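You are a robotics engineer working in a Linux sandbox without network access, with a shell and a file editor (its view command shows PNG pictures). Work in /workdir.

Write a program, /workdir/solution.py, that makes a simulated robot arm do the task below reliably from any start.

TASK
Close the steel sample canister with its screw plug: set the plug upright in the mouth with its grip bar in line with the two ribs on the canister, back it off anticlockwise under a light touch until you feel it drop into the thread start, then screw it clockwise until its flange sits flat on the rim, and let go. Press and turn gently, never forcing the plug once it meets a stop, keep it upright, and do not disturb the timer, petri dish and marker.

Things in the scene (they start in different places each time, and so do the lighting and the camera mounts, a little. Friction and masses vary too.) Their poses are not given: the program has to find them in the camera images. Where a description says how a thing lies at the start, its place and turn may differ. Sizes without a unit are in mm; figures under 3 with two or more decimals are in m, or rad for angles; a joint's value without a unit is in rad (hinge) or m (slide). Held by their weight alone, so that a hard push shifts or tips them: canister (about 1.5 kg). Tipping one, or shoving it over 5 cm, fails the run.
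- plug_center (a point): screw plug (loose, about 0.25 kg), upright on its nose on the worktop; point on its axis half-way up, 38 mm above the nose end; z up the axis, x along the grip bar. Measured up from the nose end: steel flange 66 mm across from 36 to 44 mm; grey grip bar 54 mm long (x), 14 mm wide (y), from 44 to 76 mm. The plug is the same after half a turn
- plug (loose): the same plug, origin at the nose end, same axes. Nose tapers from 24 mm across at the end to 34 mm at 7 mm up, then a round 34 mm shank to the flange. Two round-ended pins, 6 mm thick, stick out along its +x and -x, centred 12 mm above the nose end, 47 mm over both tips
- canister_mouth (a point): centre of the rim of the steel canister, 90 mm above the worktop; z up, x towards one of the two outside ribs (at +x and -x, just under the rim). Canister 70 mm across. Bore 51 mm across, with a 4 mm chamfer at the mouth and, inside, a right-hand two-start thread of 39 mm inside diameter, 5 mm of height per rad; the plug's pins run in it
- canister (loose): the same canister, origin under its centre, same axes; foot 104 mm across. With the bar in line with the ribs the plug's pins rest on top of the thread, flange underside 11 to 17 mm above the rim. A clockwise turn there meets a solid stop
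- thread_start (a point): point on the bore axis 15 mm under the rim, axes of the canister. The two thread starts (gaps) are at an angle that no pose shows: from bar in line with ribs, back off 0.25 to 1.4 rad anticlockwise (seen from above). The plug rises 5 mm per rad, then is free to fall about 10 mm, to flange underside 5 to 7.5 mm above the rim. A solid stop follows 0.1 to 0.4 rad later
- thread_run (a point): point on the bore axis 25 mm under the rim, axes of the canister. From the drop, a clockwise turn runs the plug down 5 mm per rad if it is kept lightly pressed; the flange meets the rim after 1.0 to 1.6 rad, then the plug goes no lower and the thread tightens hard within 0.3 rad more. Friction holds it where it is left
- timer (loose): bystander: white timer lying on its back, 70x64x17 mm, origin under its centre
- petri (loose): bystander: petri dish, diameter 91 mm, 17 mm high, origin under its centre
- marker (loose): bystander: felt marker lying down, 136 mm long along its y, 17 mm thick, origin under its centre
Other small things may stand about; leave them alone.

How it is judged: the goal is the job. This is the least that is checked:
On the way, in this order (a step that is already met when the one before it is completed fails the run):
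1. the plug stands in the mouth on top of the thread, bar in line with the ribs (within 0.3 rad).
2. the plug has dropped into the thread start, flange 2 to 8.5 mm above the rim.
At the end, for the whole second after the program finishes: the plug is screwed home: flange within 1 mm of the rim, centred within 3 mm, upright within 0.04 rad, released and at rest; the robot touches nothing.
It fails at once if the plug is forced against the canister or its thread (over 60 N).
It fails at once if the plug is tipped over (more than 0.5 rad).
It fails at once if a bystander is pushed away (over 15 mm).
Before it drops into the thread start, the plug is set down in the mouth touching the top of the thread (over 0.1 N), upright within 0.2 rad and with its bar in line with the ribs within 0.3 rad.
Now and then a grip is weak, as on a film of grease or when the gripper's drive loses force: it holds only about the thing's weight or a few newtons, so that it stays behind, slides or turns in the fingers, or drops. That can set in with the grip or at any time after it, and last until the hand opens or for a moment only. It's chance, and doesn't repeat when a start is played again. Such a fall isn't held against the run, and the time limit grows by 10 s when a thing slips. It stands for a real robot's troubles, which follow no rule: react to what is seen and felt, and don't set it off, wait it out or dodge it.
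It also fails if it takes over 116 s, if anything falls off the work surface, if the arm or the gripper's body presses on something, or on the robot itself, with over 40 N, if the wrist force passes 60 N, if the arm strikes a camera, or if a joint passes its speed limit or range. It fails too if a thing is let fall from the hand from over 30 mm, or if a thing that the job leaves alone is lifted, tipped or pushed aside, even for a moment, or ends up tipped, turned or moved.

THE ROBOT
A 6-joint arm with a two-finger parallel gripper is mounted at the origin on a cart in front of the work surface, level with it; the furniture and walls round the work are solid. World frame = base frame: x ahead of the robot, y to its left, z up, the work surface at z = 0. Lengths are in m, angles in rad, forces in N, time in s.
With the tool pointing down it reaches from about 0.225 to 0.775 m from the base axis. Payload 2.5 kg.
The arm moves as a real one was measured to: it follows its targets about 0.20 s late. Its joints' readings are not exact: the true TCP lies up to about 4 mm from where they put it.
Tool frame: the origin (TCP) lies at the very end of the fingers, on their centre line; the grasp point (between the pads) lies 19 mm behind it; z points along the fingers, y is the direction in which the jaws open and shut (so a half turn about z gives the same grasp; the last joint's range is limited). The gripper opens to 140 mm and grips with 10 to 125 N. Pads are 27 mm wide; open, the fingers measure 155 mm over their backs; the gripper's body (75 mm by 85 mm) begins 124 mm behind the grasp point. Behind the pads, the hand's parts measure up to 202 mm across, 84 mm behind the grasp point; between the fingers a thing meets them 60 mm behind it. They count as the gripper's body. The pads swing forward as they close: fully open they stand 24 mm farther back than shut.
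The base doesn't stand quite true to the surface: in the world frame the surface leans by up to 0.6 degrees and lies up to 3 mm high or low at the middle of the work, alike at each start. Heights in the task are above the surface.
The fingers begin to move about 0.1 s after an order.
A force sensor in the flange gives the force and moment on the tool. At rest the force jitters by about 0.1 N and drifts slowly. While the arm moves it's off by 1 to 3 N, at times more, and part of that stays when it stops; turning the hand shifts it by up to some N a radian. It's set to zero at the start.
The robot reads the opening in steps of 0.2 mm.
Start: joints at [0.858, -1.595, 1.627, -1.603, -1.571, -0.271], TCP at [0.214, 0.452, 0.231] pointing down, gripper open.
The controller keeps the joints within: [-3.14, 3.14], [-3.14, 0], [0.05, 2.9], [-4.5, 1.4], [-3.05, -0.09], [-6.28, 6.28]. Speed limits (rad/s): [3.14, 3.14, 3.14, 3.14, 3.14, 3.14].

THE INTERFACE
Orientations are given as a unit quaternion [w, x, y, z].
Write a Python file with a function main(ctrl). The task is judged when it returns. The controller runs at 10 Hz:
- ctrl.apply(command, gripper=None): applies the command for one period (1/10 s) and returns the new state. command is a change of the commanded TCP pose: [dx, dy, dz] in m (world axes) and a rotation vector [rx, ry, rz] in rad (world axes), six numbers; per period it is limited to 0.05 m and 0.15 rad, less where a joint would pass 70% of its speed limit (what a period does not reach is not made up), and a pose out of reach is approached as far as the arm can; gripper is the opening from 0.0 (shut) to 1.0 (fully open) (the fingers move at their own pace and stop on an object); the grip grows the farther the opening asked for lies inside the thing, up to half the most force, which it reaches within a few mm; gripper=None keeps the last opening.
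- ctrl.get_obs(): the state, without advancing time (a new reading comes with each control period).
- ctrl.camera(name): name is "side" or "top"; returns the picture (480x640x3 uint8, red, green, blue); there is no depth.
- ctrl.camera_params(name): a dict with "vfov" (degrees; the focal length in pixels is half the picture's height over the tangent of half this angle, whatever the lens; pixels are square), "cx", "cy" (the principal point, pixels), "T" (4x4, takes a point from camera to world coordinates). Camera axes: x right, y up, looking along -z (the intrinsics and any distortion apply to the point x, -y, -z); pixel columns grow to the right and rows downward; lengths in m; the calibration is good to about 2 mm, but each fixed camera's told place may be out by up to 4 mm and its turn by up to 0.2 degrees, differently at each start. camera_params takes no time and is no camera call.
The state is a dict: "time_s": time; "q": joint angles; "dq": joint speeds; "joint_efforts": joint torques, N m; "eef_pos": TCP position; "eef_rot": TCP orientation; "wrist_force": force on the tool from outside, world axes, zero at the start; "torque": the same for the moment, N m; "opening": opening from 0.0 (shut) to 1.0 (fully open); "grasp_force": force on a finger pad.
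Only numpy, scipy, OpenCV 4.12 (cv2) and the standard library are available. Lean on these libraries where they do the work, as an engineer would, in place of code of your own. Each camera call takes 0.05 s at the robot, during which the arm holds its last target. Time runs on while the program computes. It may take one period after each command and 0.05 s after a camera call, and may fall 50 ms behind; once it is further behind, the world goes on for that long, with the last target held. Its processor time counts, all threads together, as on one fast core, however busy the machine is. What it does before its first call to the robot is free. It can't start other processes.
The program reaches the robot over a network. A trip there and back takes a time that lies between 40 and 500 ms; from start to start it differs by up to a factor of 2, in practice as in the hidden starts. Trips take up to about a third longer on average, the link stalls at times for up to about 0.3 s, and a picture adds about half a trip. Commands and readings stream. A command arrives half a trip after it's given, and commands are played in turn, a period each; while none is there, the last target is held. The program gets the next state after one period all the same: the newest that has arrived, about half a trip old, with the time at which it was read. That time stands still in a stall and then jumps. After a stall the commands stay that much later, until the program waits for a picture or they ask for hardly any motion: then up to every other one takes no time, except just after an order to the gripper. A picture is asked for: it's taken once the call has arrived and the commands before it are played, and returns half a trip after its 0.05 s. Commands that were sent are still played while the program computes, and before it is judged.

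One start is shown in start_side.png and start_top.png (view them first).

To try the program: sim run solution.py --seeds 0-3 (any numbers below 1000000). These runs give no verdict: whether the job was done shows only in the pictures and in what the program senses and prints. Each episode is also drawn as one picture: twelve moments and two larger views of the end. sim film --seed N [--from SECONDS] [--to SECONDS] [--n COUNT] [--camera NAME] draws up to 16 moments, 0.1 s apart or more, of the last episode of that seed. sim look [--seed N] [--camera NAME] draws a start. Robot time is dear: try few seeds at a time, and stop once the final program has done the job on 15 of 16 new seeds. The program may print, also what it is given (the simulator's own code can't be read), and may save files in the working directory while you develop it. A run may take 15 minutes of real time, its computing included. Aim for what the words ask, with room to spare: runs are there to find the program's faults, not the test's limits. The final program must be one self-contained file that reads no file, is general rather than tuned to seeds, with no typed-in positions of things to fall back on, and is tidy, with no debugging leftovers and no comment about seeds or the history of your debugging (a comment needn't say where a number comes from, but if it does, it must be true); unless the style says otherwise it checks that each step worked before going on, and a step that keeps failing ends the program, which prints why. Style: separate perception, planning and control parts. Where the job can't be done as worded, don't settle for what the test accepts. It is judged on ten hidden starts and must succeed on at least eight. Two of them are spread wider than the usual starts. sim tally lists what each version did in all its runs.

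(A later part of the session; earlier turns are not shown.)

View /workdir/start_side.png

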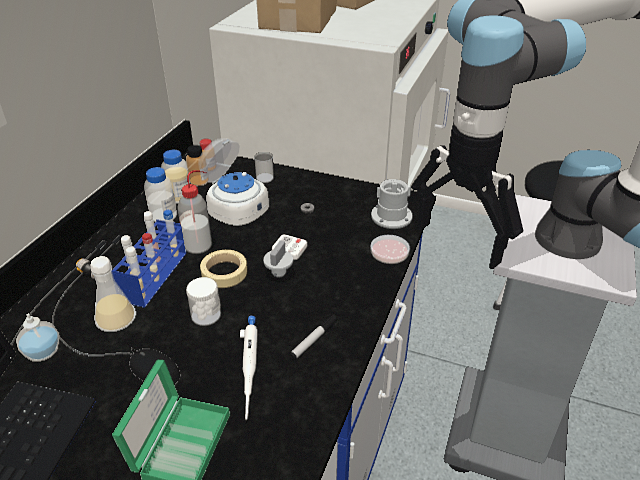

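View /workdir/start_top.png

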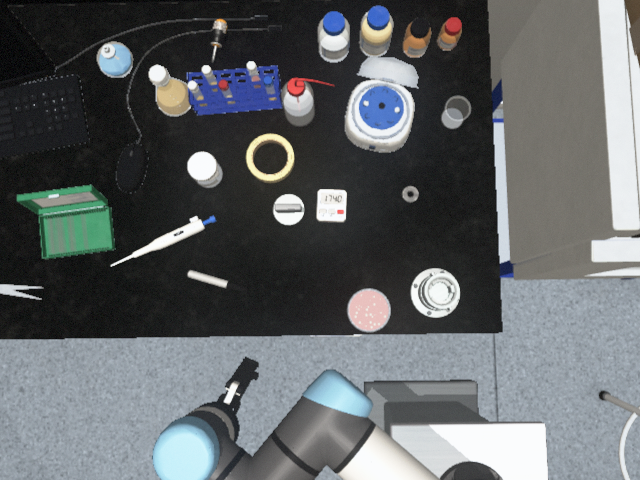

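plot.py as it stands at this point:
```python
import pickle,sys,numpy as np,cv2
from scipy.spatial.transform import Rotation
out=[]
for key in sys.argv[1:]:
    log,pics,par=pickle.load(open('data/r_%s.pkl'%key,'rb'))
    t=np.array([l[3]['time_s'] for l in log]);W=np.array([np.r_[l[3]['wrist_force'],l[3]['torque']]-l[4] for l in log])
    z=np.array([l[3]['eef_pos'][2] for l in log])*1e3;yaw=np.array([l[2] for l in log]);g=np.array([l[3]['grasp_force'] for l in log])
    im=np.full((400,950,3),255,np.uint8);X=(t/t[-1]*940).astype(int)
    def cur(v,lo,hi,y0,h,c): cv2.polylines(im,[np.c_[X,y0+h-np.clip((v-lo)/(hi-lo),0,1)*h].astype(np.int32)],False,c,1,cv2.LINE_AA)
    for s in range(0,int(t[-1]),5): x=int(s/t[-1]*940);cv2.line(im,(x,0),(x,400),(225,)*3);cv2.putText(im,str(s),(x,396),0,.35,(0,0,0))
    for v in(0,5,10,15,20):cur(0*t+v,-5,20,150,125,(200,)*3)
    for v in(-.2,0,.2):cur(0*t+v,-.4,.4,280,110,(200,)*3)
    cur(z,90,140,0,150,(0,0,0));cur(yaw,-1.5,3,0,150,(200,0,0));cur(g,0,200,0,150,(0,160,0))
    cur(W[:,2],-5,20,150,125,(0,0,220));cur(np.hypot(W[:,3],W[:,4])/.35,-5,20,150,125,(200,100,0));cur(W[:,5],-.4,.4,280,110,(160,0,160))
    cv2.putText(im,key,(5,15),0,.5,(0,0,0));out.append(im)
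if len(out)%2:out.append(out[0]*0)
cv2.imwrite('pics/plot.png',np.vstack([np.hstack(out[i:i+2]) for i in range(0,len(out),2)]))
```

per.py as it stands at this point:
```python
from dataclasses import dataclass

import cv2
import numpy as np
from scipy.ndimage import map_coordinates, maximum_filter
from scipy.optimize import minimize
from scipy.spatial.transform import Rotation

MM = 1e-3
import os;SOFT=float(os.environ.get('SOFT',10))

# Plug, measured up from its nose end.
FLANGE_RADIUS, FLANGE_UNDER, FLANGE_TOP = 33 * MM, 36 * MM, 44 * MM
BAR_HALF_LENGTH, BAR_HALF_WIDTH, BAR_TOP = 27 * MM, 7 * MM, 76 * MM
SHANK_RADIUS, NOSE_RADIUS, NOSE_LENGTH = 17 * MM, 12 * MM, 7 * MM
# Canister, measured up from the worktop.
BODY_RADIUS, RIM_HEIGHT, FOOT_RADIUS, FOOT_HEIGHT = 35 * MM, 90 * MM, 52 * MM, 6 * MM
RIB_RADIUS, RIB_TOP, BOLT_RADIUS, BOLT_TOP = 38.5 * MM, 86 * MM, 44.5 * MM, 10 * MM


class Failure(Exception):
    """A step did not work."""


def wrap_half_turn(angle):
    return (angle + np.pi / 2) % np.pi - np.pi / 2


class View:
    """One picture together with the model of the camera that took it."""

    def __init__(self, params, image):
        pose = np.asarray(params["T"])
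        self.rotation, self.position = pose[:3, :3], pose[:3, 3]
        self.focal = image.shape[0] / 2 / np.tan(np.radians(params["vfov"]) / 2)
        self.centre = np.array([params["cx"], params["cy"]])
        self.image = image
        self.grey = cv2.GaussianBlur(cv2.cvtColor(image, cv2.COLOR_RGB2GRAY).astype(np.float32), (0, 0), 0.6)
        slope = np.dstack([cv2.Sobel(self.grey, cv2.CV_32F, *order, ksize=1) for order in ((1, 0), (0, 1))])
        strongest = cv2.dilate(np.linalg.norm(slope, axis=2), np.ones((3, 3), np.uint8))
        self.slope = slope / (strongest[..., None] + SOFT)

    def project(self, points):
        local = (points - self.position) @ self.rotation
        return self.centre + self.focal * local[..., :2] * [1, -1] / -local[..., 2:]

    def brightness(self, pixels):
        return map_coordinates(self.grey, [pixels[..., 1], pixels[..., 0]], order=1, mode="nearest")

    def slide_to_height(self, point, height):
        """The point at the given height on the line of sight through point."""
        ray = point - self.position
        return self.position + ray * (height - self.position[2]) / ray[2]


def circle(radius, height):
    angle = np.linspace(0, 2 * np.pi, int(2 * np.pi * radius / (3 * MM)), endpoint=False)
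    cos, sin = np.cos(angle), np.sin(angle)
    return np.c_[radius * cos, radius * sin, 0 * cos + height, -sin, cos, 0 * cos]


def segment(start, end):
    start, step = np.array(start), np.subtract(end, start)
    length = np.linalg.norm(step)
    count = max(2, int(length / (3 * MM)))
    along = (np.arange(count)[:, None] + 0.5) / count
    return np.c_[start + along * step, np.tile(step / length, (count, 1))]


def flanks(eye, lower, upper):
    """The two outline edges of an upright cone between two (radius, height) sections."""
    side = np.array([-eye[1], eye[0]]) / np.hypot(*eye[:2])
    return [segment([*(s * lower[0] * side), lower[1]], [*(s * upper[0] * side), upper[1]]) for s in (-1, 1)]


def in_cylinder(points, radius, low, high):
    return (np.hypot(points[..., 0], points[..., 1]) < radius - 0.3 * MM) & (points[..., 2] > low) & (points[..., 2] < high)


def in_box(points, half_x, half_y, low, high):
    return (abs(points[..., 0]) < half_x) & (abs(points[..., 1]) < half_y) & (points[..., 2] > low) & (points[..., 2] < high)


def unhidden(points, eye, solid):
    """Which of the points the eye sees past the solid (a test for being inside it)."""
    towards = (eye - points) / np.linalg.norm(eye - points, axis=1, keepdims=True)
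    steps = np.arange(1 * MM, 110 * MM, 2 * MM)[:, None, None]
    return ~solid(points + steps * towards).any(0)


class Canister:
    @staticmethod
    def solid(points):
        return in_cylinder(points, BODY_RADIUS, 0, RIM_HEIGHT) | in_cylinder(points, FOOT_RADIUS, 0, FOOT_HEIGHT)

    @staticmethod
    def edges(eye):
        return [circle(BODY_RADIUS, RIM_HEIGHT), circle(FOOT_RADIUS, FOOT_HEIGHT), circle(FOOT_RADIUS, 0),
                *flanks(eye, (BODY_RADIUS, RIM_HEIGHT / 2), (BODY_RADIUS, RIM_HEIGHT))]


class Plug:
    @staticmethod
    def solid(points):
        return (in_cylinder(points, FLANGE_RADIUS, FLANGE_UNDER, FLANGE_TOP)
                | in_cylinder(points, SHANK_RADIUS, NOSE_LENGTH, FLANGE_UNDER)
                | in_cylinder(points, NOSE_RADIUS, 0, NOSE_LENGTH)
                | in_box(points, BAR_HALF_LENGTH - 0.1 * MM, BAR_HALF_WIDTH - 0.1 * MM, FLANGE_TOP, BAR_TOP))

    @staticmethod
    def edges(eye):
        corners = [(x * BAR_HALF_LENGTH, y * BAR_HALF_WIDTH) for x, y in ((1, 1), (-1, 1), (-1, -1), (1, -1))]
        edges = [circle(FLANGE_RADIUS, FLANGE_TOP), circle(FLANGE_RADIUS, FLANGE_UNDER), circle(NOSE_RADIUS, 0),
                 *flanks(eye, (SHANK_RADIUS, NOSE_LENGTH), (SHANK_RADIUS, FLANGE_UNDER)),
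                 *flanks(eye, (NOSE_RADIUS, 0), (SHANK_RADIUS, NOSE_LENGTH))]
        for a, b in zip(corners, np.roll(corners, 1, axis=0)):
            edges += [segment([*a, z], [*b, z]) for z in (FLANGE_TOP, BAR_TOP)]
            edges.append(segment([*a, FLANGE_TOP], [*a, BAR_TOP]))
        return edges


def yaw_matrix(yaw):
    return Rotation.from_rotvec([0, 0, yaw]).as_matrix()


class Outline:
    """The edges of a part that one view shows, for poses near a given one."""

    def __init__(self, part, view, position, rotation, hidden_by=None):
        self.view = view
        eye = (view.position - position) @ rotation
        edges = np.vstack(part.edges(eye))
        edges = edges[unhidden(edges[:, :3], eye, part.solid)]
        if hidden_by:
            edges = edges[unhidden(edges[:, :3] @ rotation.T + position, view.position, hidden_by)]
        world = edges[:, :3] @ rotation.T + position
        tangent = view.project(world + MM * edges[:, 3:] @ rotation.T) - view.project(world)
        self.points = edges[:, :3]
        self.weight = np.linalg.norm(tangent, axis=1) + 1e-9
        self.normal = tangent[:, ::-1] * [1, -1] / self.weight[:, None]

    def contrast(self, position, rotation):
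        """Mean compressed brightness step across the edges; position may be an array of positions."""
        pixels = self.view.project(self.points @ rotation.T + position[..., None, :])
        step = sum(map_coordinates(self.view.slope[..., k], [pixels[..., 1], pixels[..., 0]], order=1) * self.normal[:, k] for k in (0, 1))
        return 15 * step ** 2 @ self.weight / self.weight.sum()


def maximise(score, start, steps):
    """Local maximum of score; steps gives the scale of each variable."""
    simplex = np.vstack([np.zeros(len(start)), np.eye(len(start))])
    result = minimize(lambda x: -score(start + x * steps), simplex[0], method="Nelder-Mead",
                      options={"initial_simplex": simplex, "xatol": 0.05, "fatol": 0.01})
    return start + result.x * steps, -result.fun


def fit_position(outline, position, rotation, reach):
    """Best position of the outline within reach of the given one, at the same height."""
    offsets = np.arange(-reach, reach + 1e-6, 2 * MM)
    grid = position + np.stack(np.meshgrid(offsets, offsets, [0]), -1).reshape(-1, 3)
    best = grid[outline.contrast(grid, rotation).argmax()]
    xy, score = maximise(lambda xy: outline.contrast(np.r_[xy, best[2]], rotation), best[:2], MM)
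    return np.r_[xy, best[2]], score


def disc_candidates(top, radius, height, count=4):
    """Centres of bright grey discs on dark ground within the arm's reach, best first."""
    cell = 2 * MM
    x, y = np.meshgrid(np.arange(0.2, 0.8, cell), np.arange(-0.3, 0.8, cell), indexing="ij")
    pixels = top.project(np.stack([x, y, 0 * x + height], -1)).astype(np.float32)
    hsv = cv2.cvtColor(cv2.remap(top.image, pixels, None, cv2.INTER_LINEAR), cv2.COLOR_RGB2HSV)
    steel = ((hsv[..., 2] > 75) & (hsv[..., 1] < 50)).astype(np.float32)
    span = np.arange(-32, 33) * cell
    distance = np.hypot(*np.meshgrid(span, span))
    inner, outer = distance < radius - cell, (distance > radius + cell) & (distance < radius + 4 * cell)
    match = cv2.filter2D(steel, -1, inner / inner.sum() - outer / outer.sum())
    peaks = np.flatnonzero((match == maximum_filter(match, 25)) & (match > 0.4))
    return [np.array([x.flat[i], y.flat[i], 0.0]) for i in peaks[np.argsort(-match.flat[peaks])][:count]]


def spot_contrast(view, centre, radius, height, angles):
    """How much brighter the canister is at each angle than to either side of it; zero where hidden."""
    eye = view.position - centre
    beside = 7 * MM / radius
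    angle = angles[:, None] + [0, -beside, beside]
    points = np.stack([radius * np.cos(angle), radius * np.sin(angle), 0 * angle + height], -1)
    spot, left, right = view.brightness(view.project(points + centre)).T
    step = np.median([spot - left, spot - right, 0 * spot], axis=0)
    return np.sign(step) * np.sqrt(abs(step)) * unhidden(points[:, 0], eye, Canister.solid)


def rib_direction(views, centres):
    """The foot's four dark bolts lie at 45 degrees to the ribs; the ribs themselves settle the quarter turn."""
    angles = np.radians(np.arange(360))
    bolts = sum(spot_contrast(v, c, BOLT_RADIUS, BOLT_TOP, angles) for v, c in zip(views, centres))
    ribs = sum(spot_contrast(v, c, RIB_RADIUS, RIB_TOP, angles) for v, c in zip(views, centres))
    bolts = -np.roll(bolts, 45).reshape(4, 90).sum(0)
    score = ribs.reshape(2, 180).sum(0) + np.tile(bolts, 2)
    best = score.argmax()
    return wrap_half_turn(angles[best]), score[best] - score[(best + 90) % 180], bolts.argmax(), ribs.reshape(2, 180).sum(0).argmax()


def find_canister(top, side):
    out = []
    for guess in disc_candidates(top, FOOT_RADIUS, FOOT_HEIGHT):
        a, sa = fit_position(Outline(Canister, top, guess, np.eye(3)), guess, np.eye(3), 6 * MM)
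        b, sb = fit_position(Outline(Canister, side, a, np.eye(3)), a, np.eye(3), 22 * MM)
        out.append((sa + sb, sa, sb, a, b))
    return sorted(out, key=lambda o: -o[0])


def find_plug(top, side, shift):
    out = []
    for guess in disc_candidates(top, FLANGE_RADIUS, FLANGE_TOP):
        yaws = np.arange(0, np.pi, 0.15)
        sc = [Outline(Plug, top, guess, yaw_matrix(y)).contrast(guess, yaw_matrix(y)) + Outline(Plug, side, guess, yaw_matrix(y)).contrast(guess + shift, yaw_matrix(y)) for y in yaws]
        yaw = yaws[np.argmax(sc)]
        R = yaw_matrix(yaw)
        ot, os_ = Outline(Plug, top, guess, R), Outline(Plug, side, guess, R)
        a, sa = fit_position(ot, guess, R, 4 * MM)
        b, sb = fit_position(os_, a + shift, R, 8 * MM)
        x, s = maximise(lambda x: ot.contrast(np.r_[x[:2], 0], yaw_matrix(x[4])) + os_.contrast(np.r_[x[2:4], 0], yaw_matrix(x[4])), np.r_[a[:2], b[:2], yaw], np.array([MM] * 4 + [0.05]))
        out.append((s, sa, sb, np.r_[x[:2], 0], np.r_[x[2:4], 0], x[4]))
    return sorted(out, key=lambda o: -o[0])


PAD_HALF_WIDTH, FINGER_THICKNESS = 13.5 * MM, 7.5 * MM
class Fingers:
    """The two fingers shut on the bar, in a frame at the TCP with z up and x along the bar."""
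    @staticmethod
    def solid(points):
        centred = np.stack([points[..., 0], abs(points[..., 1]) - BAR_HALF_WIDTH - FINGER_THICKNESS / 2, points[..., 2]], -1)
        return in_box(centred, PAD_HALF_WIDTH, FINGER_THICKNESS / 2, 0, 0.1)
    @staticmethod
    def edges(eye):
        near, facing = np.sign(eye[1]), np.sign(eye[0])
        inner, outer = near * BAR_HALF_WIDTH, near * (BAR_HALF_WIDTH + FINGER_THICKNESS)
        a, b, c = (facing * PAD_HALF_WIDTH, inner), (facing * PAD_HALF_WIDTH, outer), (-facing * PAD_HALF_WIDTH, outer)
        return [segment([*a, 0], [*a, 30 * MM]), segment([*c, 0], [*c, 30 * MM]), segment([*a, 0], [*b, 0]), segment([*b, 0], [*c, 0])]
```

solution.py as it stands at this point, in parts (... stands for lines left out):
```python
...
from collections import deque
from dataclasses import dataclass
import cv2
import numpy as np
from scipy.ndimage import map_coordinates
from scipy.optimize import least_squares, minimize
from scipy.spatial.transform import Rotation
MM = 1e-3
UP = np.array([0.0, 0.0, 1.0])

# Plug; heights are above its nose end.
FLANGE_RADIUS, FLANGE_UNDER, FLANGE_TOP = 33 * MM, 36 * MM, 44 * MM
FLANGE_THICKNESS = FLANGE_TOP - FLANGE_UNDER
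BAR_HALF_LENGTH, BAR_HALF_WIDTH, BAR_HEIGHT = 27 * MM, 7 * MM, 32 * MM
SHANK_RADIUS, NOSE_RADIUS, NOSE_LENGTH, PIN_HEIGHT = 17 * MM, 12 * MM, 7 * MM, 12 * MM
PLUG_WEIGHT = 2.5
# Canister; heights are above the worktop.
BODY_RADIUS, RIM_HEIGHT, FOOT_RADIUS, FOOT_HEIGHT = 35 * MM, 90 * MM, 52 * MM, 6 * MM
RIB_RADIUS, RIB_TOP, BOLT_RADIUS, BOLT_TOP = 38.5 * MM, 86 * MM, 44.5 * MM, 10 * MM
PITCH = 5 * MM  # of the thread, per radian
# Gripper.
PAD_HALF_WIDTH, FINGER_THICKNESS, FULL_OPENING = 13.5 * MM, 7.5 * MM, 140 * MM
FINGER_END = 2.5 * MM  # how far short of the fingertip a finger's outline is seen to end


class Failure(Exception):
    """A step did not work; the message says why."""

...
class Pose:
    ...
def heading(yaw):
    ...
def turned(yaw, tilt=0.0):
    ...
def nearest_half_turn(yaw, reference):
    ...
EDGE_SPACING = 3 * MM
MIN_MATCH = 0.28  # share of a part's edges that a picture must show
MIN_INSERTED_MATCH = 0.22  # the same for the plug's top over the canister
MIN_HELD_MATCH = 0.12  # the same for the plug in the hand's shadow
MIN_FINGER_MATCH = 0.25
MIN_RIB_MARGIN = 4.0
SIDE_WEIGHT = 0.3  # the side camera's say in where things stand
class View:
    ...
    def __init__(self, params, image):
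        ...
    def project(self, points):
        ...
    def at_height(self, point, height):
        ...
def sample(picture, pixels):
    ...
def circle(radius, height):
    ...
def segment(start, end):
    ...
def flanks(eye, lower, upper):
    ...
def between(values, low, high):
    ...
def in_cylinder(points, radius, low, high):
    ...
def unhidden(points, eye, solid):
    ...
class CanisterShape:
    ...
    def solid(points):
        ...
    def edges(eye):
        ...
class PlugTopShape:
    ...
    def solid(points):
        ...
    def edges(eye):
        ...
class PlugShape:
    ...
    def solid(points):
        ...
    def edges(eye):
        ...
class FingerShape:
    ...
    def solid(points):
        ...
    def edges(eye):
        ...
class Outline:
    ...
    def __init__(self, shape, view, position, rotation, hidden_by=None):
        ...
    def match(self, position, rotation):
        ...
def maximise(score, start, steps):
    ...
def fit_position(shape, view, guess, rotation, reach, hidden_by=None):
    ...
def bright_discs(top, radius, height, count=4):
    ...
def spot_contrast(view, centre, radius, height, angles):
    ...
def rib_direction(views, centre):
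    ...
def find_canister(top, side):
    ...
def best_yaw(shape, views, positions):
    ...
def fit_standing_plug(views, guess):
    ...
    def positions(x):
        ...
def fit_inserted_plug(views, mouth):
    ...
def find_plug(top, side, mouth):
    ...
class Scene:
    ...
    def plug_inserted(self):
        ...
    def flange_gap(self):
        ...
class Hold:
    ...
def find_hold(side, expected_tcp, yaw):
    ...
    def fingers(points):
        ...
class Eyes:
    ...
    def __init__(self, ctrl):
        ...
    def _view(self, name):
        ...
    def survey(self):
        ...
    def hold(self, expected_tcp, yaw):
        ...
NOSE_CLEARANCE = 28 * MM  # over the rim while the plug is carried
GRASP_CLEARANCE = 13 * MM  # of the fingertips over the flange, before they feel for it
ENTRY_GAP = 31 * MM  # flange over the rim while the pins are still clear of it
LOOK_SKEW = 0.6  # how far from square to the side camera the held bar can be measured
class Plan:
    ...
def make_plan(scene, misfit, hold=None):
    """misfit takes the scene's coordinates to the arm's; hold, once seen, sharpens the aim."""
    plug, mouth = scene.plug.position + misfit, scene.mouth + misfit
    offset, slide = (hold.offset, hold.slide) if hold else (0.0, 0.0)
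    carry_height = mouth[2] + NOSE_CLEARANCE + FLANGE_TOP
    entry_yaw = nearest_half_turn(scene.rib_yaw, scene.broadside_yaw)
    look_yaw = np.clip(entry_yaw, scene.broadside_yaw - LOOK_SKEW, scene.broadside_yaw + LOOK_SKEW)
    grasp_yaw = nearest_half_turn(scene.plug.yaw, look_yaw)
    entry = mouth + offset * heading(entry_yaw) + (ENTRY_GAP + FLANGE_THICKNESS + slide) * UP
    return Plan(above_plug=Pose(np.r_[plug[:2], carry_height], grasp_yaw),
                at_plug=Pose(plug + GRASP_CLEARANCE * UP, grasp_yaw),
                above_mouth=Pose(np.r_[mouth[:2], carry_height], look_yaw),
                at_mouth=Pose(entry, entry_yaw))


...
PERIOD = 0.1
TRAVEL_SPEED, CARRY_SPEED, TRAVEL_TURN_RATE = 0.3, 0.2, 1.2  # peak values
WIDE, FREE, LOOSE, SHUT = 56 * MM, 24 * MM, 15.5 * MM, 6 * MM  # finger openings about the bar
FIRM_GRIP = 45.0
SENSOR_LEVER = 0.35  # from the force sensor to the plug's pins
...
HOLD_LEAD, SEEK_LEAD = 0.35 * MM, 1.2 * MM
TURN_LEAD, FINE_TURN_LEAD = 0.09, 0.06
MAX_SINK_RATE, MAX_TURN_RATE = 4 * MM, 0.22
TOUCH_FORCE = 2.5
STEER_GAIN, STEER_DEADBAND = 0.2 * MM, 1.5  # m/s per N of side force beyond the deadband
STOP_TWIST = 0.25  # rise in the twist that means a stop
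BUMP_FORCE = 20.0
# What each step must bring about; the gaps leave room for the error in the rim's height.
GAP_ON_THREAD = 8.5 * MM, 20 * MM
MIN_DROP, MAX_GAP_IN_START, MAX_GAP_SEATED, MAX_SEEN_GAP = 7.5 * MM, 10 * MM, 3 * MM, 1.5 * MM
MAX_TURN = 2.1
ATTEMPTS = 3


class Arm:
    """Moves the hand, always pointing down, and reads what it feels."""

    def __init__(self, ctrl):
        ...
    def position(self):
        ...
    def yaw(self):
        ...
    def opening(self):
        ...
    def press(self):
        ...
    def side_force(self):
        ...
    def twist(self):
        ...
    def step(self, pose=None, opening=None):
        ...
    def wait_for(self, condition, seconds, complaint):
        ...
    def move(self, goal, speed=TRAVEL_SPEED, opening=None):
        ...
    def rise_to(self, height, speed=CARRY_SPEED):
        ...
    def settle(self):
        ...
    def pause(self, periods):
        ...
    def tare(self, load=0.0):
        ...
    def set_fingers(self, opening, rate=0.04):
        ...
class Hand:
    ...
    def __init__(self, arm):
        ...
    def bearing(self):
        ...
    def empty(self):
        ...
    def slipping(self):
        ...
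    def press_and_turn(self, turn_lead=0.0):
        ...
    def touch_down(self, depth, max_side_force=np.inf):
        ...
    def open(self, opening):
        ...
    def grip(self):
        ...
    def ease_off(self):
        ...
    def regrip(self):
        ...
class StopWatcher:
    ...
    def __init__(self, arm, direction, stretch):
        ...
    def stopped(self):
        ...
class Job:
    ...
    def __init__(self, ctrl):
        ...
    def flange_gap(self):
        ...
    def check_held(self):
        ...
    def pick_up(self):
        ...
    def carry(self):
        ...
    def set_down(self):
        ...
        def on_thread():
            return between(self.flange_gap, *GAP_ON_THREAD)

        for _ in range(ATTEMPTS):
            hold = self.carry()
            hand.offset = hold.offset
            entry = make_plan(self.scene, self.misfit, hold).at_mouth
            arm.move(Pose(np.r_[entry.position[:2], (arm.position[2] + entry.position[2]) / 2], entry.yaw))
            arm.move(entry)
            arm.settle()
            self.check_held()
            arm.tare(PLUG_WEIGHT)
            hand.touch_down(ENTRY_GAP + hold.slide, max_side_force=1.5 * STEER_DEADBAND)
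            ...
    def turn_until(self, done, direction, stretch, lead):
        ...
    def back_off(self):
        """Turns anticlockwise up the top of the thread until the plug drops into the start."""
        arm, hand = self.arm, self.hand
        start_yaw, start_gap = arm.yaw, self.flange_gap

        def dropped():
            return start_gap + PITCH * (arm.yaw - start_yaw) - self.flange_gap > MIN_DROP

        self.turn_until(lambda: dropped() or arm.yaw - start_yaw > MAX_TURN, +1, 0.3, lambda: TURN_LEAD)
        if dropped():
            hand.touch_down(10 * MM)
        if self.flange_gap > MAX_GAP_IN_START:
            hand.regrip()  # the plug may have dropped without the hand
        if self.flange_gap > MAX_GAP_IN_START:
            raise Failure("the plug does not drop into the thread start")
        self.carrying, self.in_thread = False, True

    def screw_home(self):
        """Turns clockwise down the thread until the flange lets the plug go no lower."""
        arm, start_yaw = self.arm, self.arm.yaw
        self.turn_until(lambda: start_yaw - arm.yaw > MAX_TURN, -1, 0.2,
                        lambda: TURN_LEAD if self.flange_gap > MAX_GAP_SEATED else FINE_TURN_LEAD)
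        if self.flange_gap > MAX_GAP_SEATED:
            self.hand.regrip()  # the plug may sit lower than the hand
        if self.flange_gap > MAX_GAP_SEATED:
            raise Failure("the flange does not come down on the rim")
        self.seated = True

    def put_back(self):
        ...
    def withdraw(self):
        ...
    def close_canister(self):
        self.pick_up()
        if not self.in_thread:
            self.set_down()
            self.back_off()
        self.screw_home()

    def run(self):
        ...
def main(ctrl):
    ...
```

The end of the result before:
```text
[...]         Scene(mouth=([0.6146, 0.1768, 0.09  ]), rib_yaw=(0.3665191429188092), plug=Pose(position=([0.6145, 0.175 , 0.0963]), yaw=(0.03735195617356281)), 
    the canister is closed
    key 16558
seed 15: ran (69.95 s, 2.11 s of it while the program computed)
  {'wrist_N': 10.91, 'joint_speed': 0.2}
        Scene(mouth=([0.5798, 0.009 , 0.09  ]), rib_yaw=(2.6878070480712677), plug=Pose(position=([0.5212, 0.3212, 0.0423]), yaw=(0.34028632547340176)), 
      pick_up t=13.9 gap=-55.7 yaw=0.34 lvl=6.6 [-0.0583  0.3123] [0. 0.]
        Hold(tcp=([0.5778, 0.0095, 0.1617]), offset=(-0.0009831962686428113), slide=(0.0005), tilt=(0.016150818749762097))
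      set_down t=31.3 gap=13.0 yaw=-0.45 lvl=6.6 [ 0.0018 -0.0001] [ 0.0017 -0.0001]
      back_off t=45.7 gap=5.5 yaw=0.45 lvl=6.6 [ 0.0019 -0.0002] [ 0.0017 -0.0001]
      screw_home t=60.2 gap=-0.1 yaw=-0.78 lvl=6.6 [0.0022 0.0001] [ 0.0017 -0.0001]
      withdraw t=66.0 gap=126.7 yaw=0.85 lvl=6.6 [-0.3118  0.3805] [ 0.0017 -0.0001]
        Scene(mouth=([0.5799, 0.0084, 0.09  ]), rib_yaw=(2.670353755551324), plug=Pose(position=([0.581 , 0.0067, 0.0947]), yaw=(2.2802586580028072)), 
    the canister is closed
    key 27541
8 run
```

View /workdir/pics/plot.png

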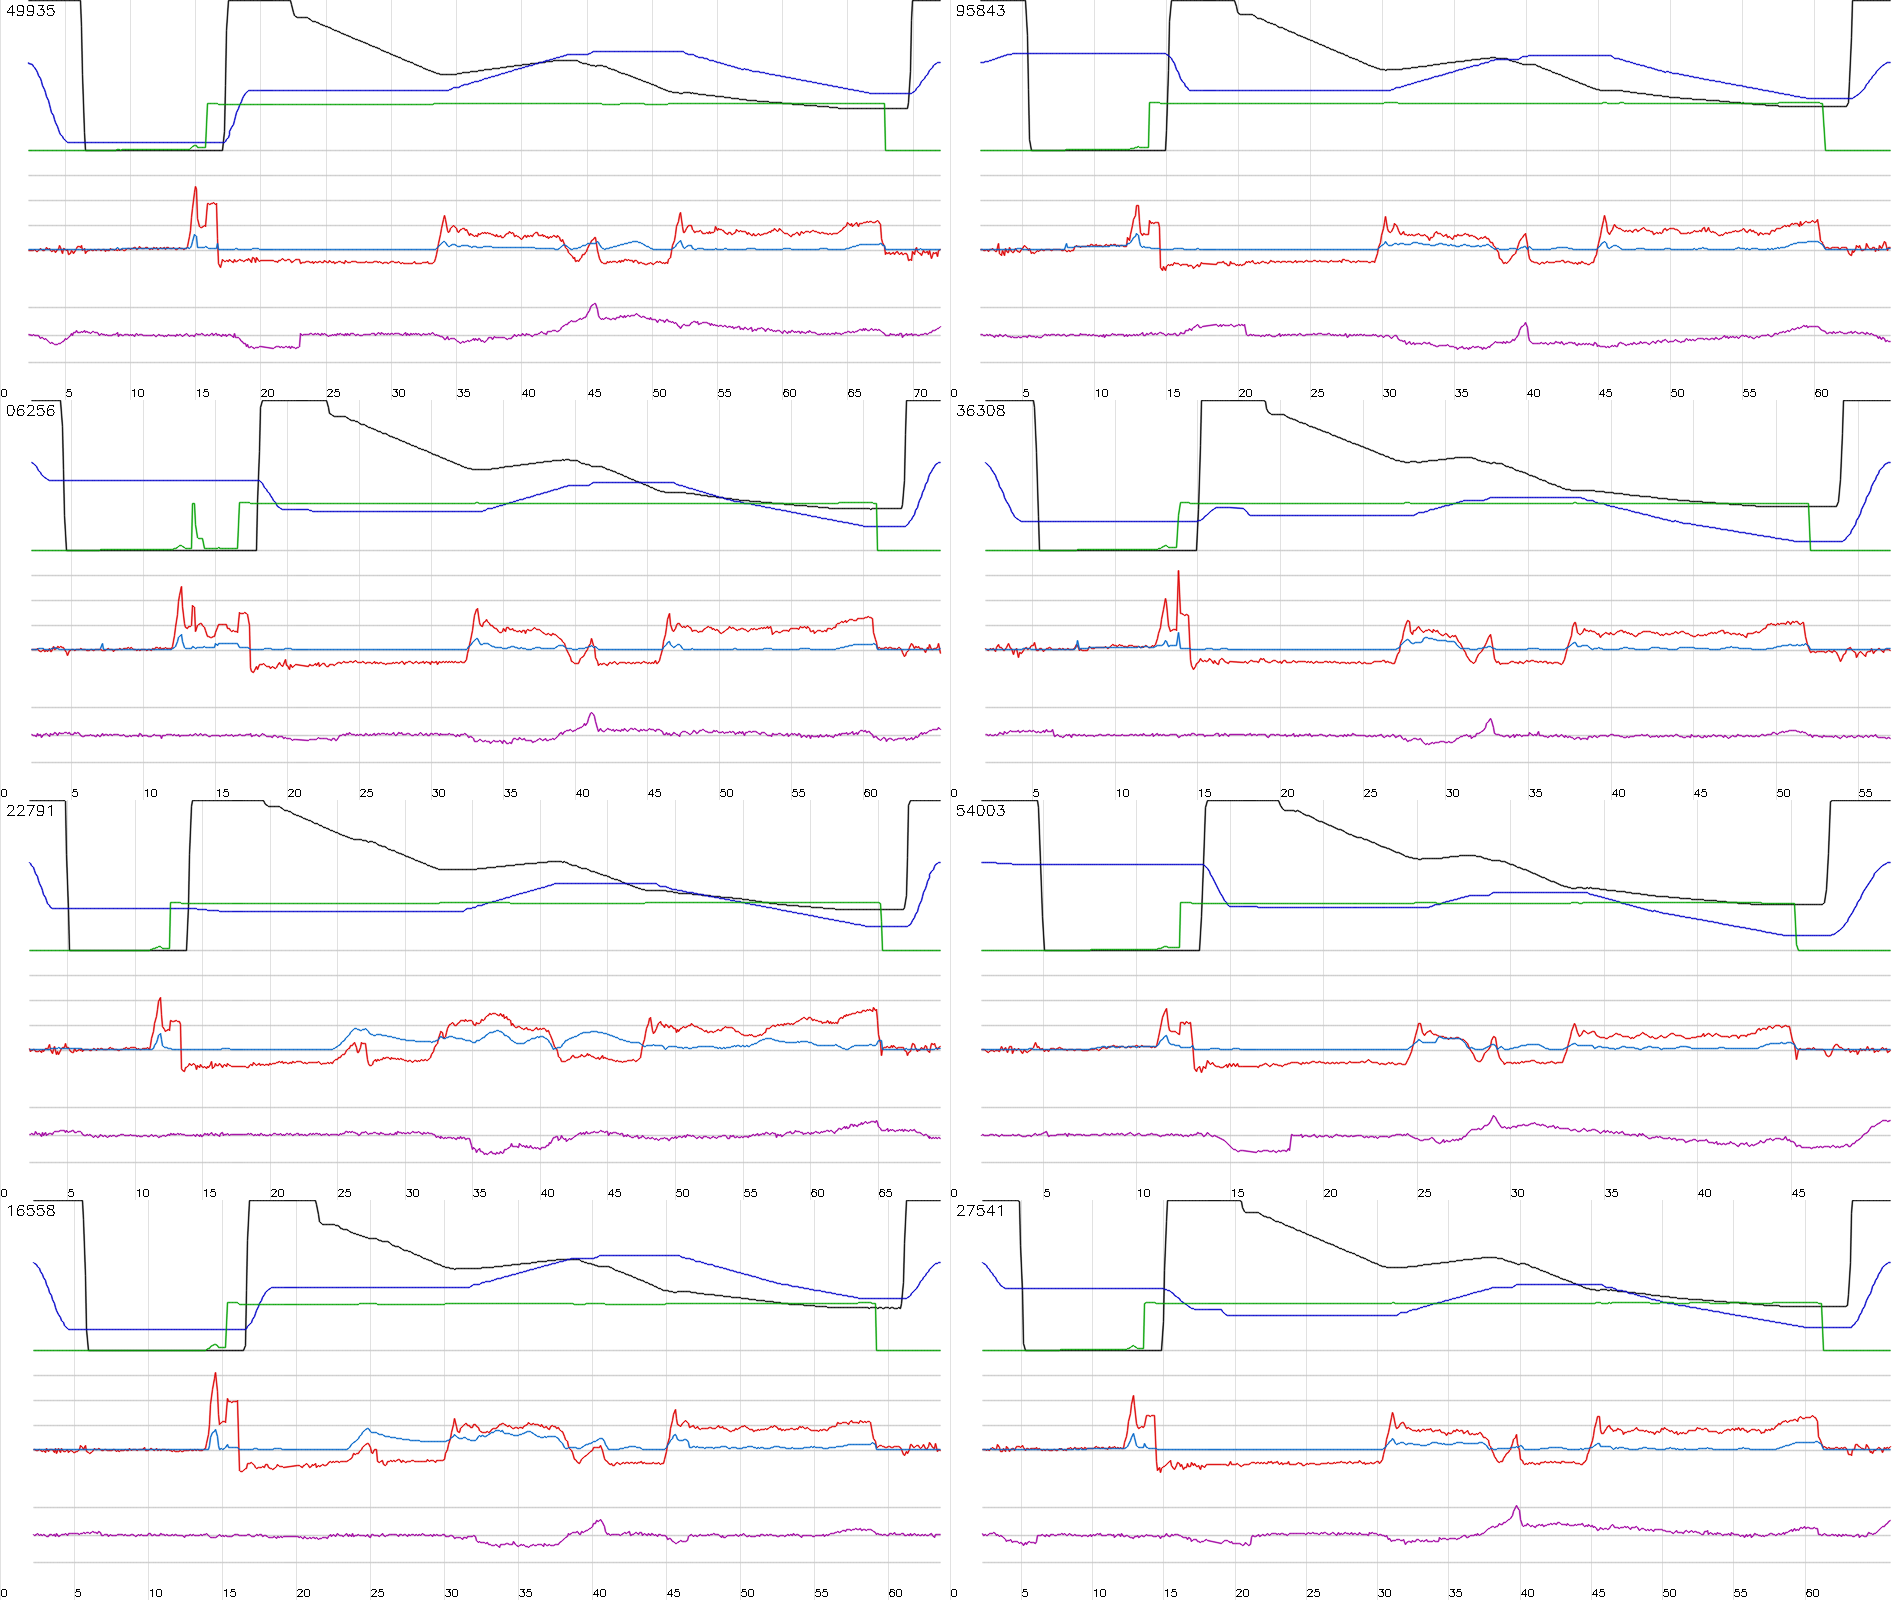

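```bash
cd /workdir; python3 - <<'E'
s=open('solution.py').read()
def rep(a,b):
    global s
    assert s.count(a)==1,(s.count(a),a)
    s=s.replace(a,b)
rep('''        if dropped():
            hand.touch_down(10 * MM)
        if self.flange_gap > MAX_GAP_IN_START:
            hand.regrip()  # the plug may have dropped without the hand
        if self.flange_gap > MAX_GAP_IN_START:
            raise Failure("the plug does not drop into the thread start")
        self.carrying, self.in_thread = False, True
''','''        if not dropped():
            hand.regrip()  # the plug may have dropped without the hand
        if not dropped():
            raise Failure("the plug does not drop into the thread start")
        self.carrying, self.in_thread = False, True
        hand.touch_down(MIN_DROP)
        self.misfit[2] += self.flange_gap - GAP_IN_START  # a closer fix on the rim than the cameras give
''')
rep('''GAP_ON_THREAD = 8.5 * MM, 20 * MM
MIN_DROP, MAX_GAP_IN_START, MAX_GAP_SEATED, MAX_SEEN_GAP = 7.5 * MM, 10 * MM, 3 * MM, 1.5 * MM
''','''GAP_ON_THREAD = 7 * MM, 20 * MM
MIN_DROP, MAX_GAP_SEATED, MAX_SEEN_GAP = 7.5 * MM, 2.5 * MM, 2 * MM
''')
rep("PITCH = 5 * MM  # of the thread, per radian\n","PITCH = 5 * MM  # of the thread, per radian\nGAP_IN_START = 6 * MM  # flange over the rim once the plug has dropped into the thread start\n")
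rep("offset, slide = (hold.offset, hold.slide) if hold else (0.0, 0.0)","offset, sag = (hold.offset, hold.slide + PIN_REACH * abs(hold.tilt)) if hold else (0.0, 0.0)")
rep("FLANGE_THICKNESS + slide) * UP","FLANGE_THICKNESS + sag) * UP")
rep("SHANK_RADIUS, NOSE_RADIUS, NOSE_LENGTH, PIN_HEIGHT = 17 * MM, 12 * MM, 7 * MM, 12 * MM\n","SHANK_RADIUS, NOSE_RADIUS, NOSE_LENGTH = 17 * MM, 12 * MM, 7 * MM\nPIN_REACH, PIN_HEIGHT = 23.5 * MM, 12 * MM\n")
rep("self.flange_gap > MAX_GAP_SEATED else FINE","self.flange_gap > MAX_GAP_SEATED else FINE")
rep("hand.touch_down(ENTRY_GAP + hold.slide, max","hand.touch_down(self.flange_gap, max")
open('solution.py','w').write(s)
E
cat > f1.py <<'E'
# plug stays behind on the first lift; later the grip goes slack, unnoticed, during the back-off
S={'n':0,'slack':False,'done':False}
_carry=Job.carry
def carry(self):
    S['n']+=1
    if S['n']==1:
        self.arm.step(opening=.0150);self.arm.rise_to(self.arm.position[2]+.034);self.arm.step(opening=SHUT)
    return _carry(self)
Job.carry=carry
_st=Arm.step
def st(self,pose=None,opening=None):
    if opening is not None and opening>.02: S['slack']=False
    if TAG[-1]=='back_off' and not S['done']: S['done']=S['slack']=True;opening=.0144
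    _st(self,pose,opening)
    if S['slack'] and TAG[-1]!='grip': self.state=dict(self.state,grasp_force=62.,opening=11.7/140)
Arm.step=st
E
cat > f2.py <<'E'
# plug held 10 mm low and tilted 0.22 rad; grip goes weak while screwing
S={'n':0,'k':0}
_carry=Job.carry
def carry(self):
    S['n']+=1;a=self.arm
    if S['n']==1:
        self.hand.ease_off();a.set_fingers(.02);a.rise_to(a.position[2]+.011);ax=heading(a.yaw+np.pi/2)
        for i in range(8):a.ctrl.apply(np.r_[0,0,0,ax*.22/8])
        a.pause(4);a.set_fingers(LOOSE);a.step(opening=SHUT);a.pause(8);a.rise_to(a.position[2]+.02)
        for i in range(8):a.ctrl.apply(np.r_[0,0,0,-ax*.22/8])
    return _carry(self)
Job.carry=carry
_st=Arm.step
def st(self,pose=None,opening=None):
    if TAG[-1]=='screw_home':
        S['k']+=1
        if S['k']==30: opening=.0138
    _st(self,pose,opening)
Arm.step=st
E
cat > f3.py <<'E'
# plug falls out of the hand just over the mouth
S={'n':0}
_tare=Arm.tare
_hold=Eyes.hold
def hold(self,*a):
    r=_hold(self,*a);S['n']+=1
    if S['n']==1: arm=ARM[0];arm.step(opening=.016);arm.pause(4);arm.step(opening=SHUT)
    return r
Eyes.hold=hold
E
rm -f l2.txt; for k in 1 2 3; do cat solution.py <(sed "/#EXTRA/r f$k.py" wrap.py) > dev.py; sim run dev.py --seeds $((15+k)) >> l2.txt; done; sed 's/peaks (.*): //; s/array//g; s/broadside.*//' l2.txt;  python3 plot.py $(awk '/key/{print $2}' l2.txt)
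```

View /workdir/pics/plot.png

```text
seed 16: ran (43.98 s, 2.08 s of it while the program computed)
  {'wrist_N': 12.36, 'joint_speed': 0.33}
  printed:
        Scene(mouth=([0.5704, 0.0817, 0.09  ]), rib_yaw=(2.9845130209103035), plug=Pose(position=([0.4143, 0.4282, 0.0417]), yaw=(1.9756551729137695)), 
      pick_up t=14.3 gap=-56.3 yaw=-1.17 lvl=6.4 [-0.1555  0.3468] [0. 0.]
        Hold(tcp=([0.566 , 0.0784, 0.1618]), offset=(0.0033732038981311146), slide=(0.0275), tilt=(0.04292580329221769))
    taking a fresh grip
      set_down t=35.1 gap=40.7 yaw=-0.16 lvl=6.4 [0.0043 0.0038] [0.004  0.0038]
    the fingers closed on nothing
      withdraw t=40.2 gap=126.9 yaw=0.94 lvl=6.4 [-0.3048  0.3145] [0.004  0.0038]
    giving up: cannot find the plug standing upright
    key 33021
seed 16 drawn, picture: /workdir/pics/film_35_16.png
1 run
seed 17: stopped at 136.01 s: out of time (136.01 s, 2.2 s of it while the program computed)
  {'wrist_N': 11.57, 'joint_speed': 0.45}
  printed:
        Scene(mouth=([0.5185, 0.1219, 0.09  ]), rib_yaw=(3.001966313430247), plug=Pose(position=([0.5523, 0.2971, 0.0432]), yaw=(1.5660815506210748)), 
      pick_up t=16.0 gap=-54.8 yaw=-1.58 lvl=6.0 [0.0343 0.1753] [0. 0.]
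        Hold(tcp=([0.515 , 0.1175, 0.1618]), offset=(-0.008307794010184269), slide=(0.013500000000000003), tilt=(-0.24648175397067112))
    taking a fresh grip
    flange 31.4 mm over the rim: not on top of the thread
        Hold(tcp=([0.5183, 0.1217, 0.1618]), offset=(-0.004431574292536262), slide=(0.022999999999999996), tilt=(0.09603585658734808))
    taking a fresh grip
    flange 38.6 mm over the rim: not on top of the thread
        Hold(tcp=([0.5179, 0.1227, 0.1618]), offset=(-0.004419924947298306), slide=(0.0245), tilt=(0.033758757246934216))
    taking a fresh grip
    flange 39.5 mm over the rim: not on top of the thread
      set_down t=79.2 gap=39.5 yaw=-0.14 lvl=6.0 [0.0038 0.0045] [0.0034 0.0045]
    the plug does not stand on top of the thread
      withdraw t=91.9 gap=127.2 yaw=0.88 lvl=6.0 [-0.2705  0.3198] [0.0034 0.0045]
        Scene(mouth=([0.5186, 0.1219, 0.09  ]), rib_yaw=(3.01941960595019), plug=Pose(position=([0.5491, 0.2929, 0.0431]), yaw=(1.564690459175112)), 
      pick_up t=111.1 gap=-54.9 yaw=-1.58 lvl=6.1 [0.0343 0.1756] [0.0034 0.0045]
        Hold(tcp=([0.5182, 0.123 , 0.1618]), offset=(-0.0010073295686046741), slide=(-0.001), tilt=(0.03102592837720684))
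      set_down t=127.2 gap=14.0 yaw=-0.12 lvl=6.1 [0.004  0.0039] [0.0038 0.004 ]
      back_off t=135.8 gap=9.7 yaw=0.50 lvl=6.1 [0.0036 0.004 ] [0.0038 0.004 ]
seed 17 drawn, picture: /workdir/pics/film_36_17.png
1 run
seed 18: ran (27.82 s, 2.02 s of it while the program computed)
  {'wrist_N': 13.76, 'joint_speed': 0.19}
  printed:
        Scene(mouth=([0.5372, 0.1142, 0.09  ]), rib_yaw=(2.7401669256310974), plug=Pose(position=([0.4088, 0.3184, 0.0429]), yaw=(0.3676356915040873)), 
      pick_up t=12.8 gap=-55.1 yaw=0.37 lvl=5.2 [-0.1279  0.2042] [0. 0.]
        Hold(tcp=([0.5362, 0.1184, 0.1617]), offset=(0.00106877940612515), slide=(0.0), tilt=(0.0021493580963234554))
      set_down t=19.3 gap=31.7 yaw=-0.40 lvl=5.2 [ 0.0012 -0.0046] [ 0.001  -0.0042]
    the plug slipped out of the hand
      withdraw t=24.2 gap=128.0 yaw=0.94 lvl=5.2 [-0.2842  0.296 ] [ 0.001  -0.0042]
    giving up: cannot find the plug standing upright
    key 75239
seed 18 drawn, picture: /workdir/pics/film_37_18.png
1 run
```

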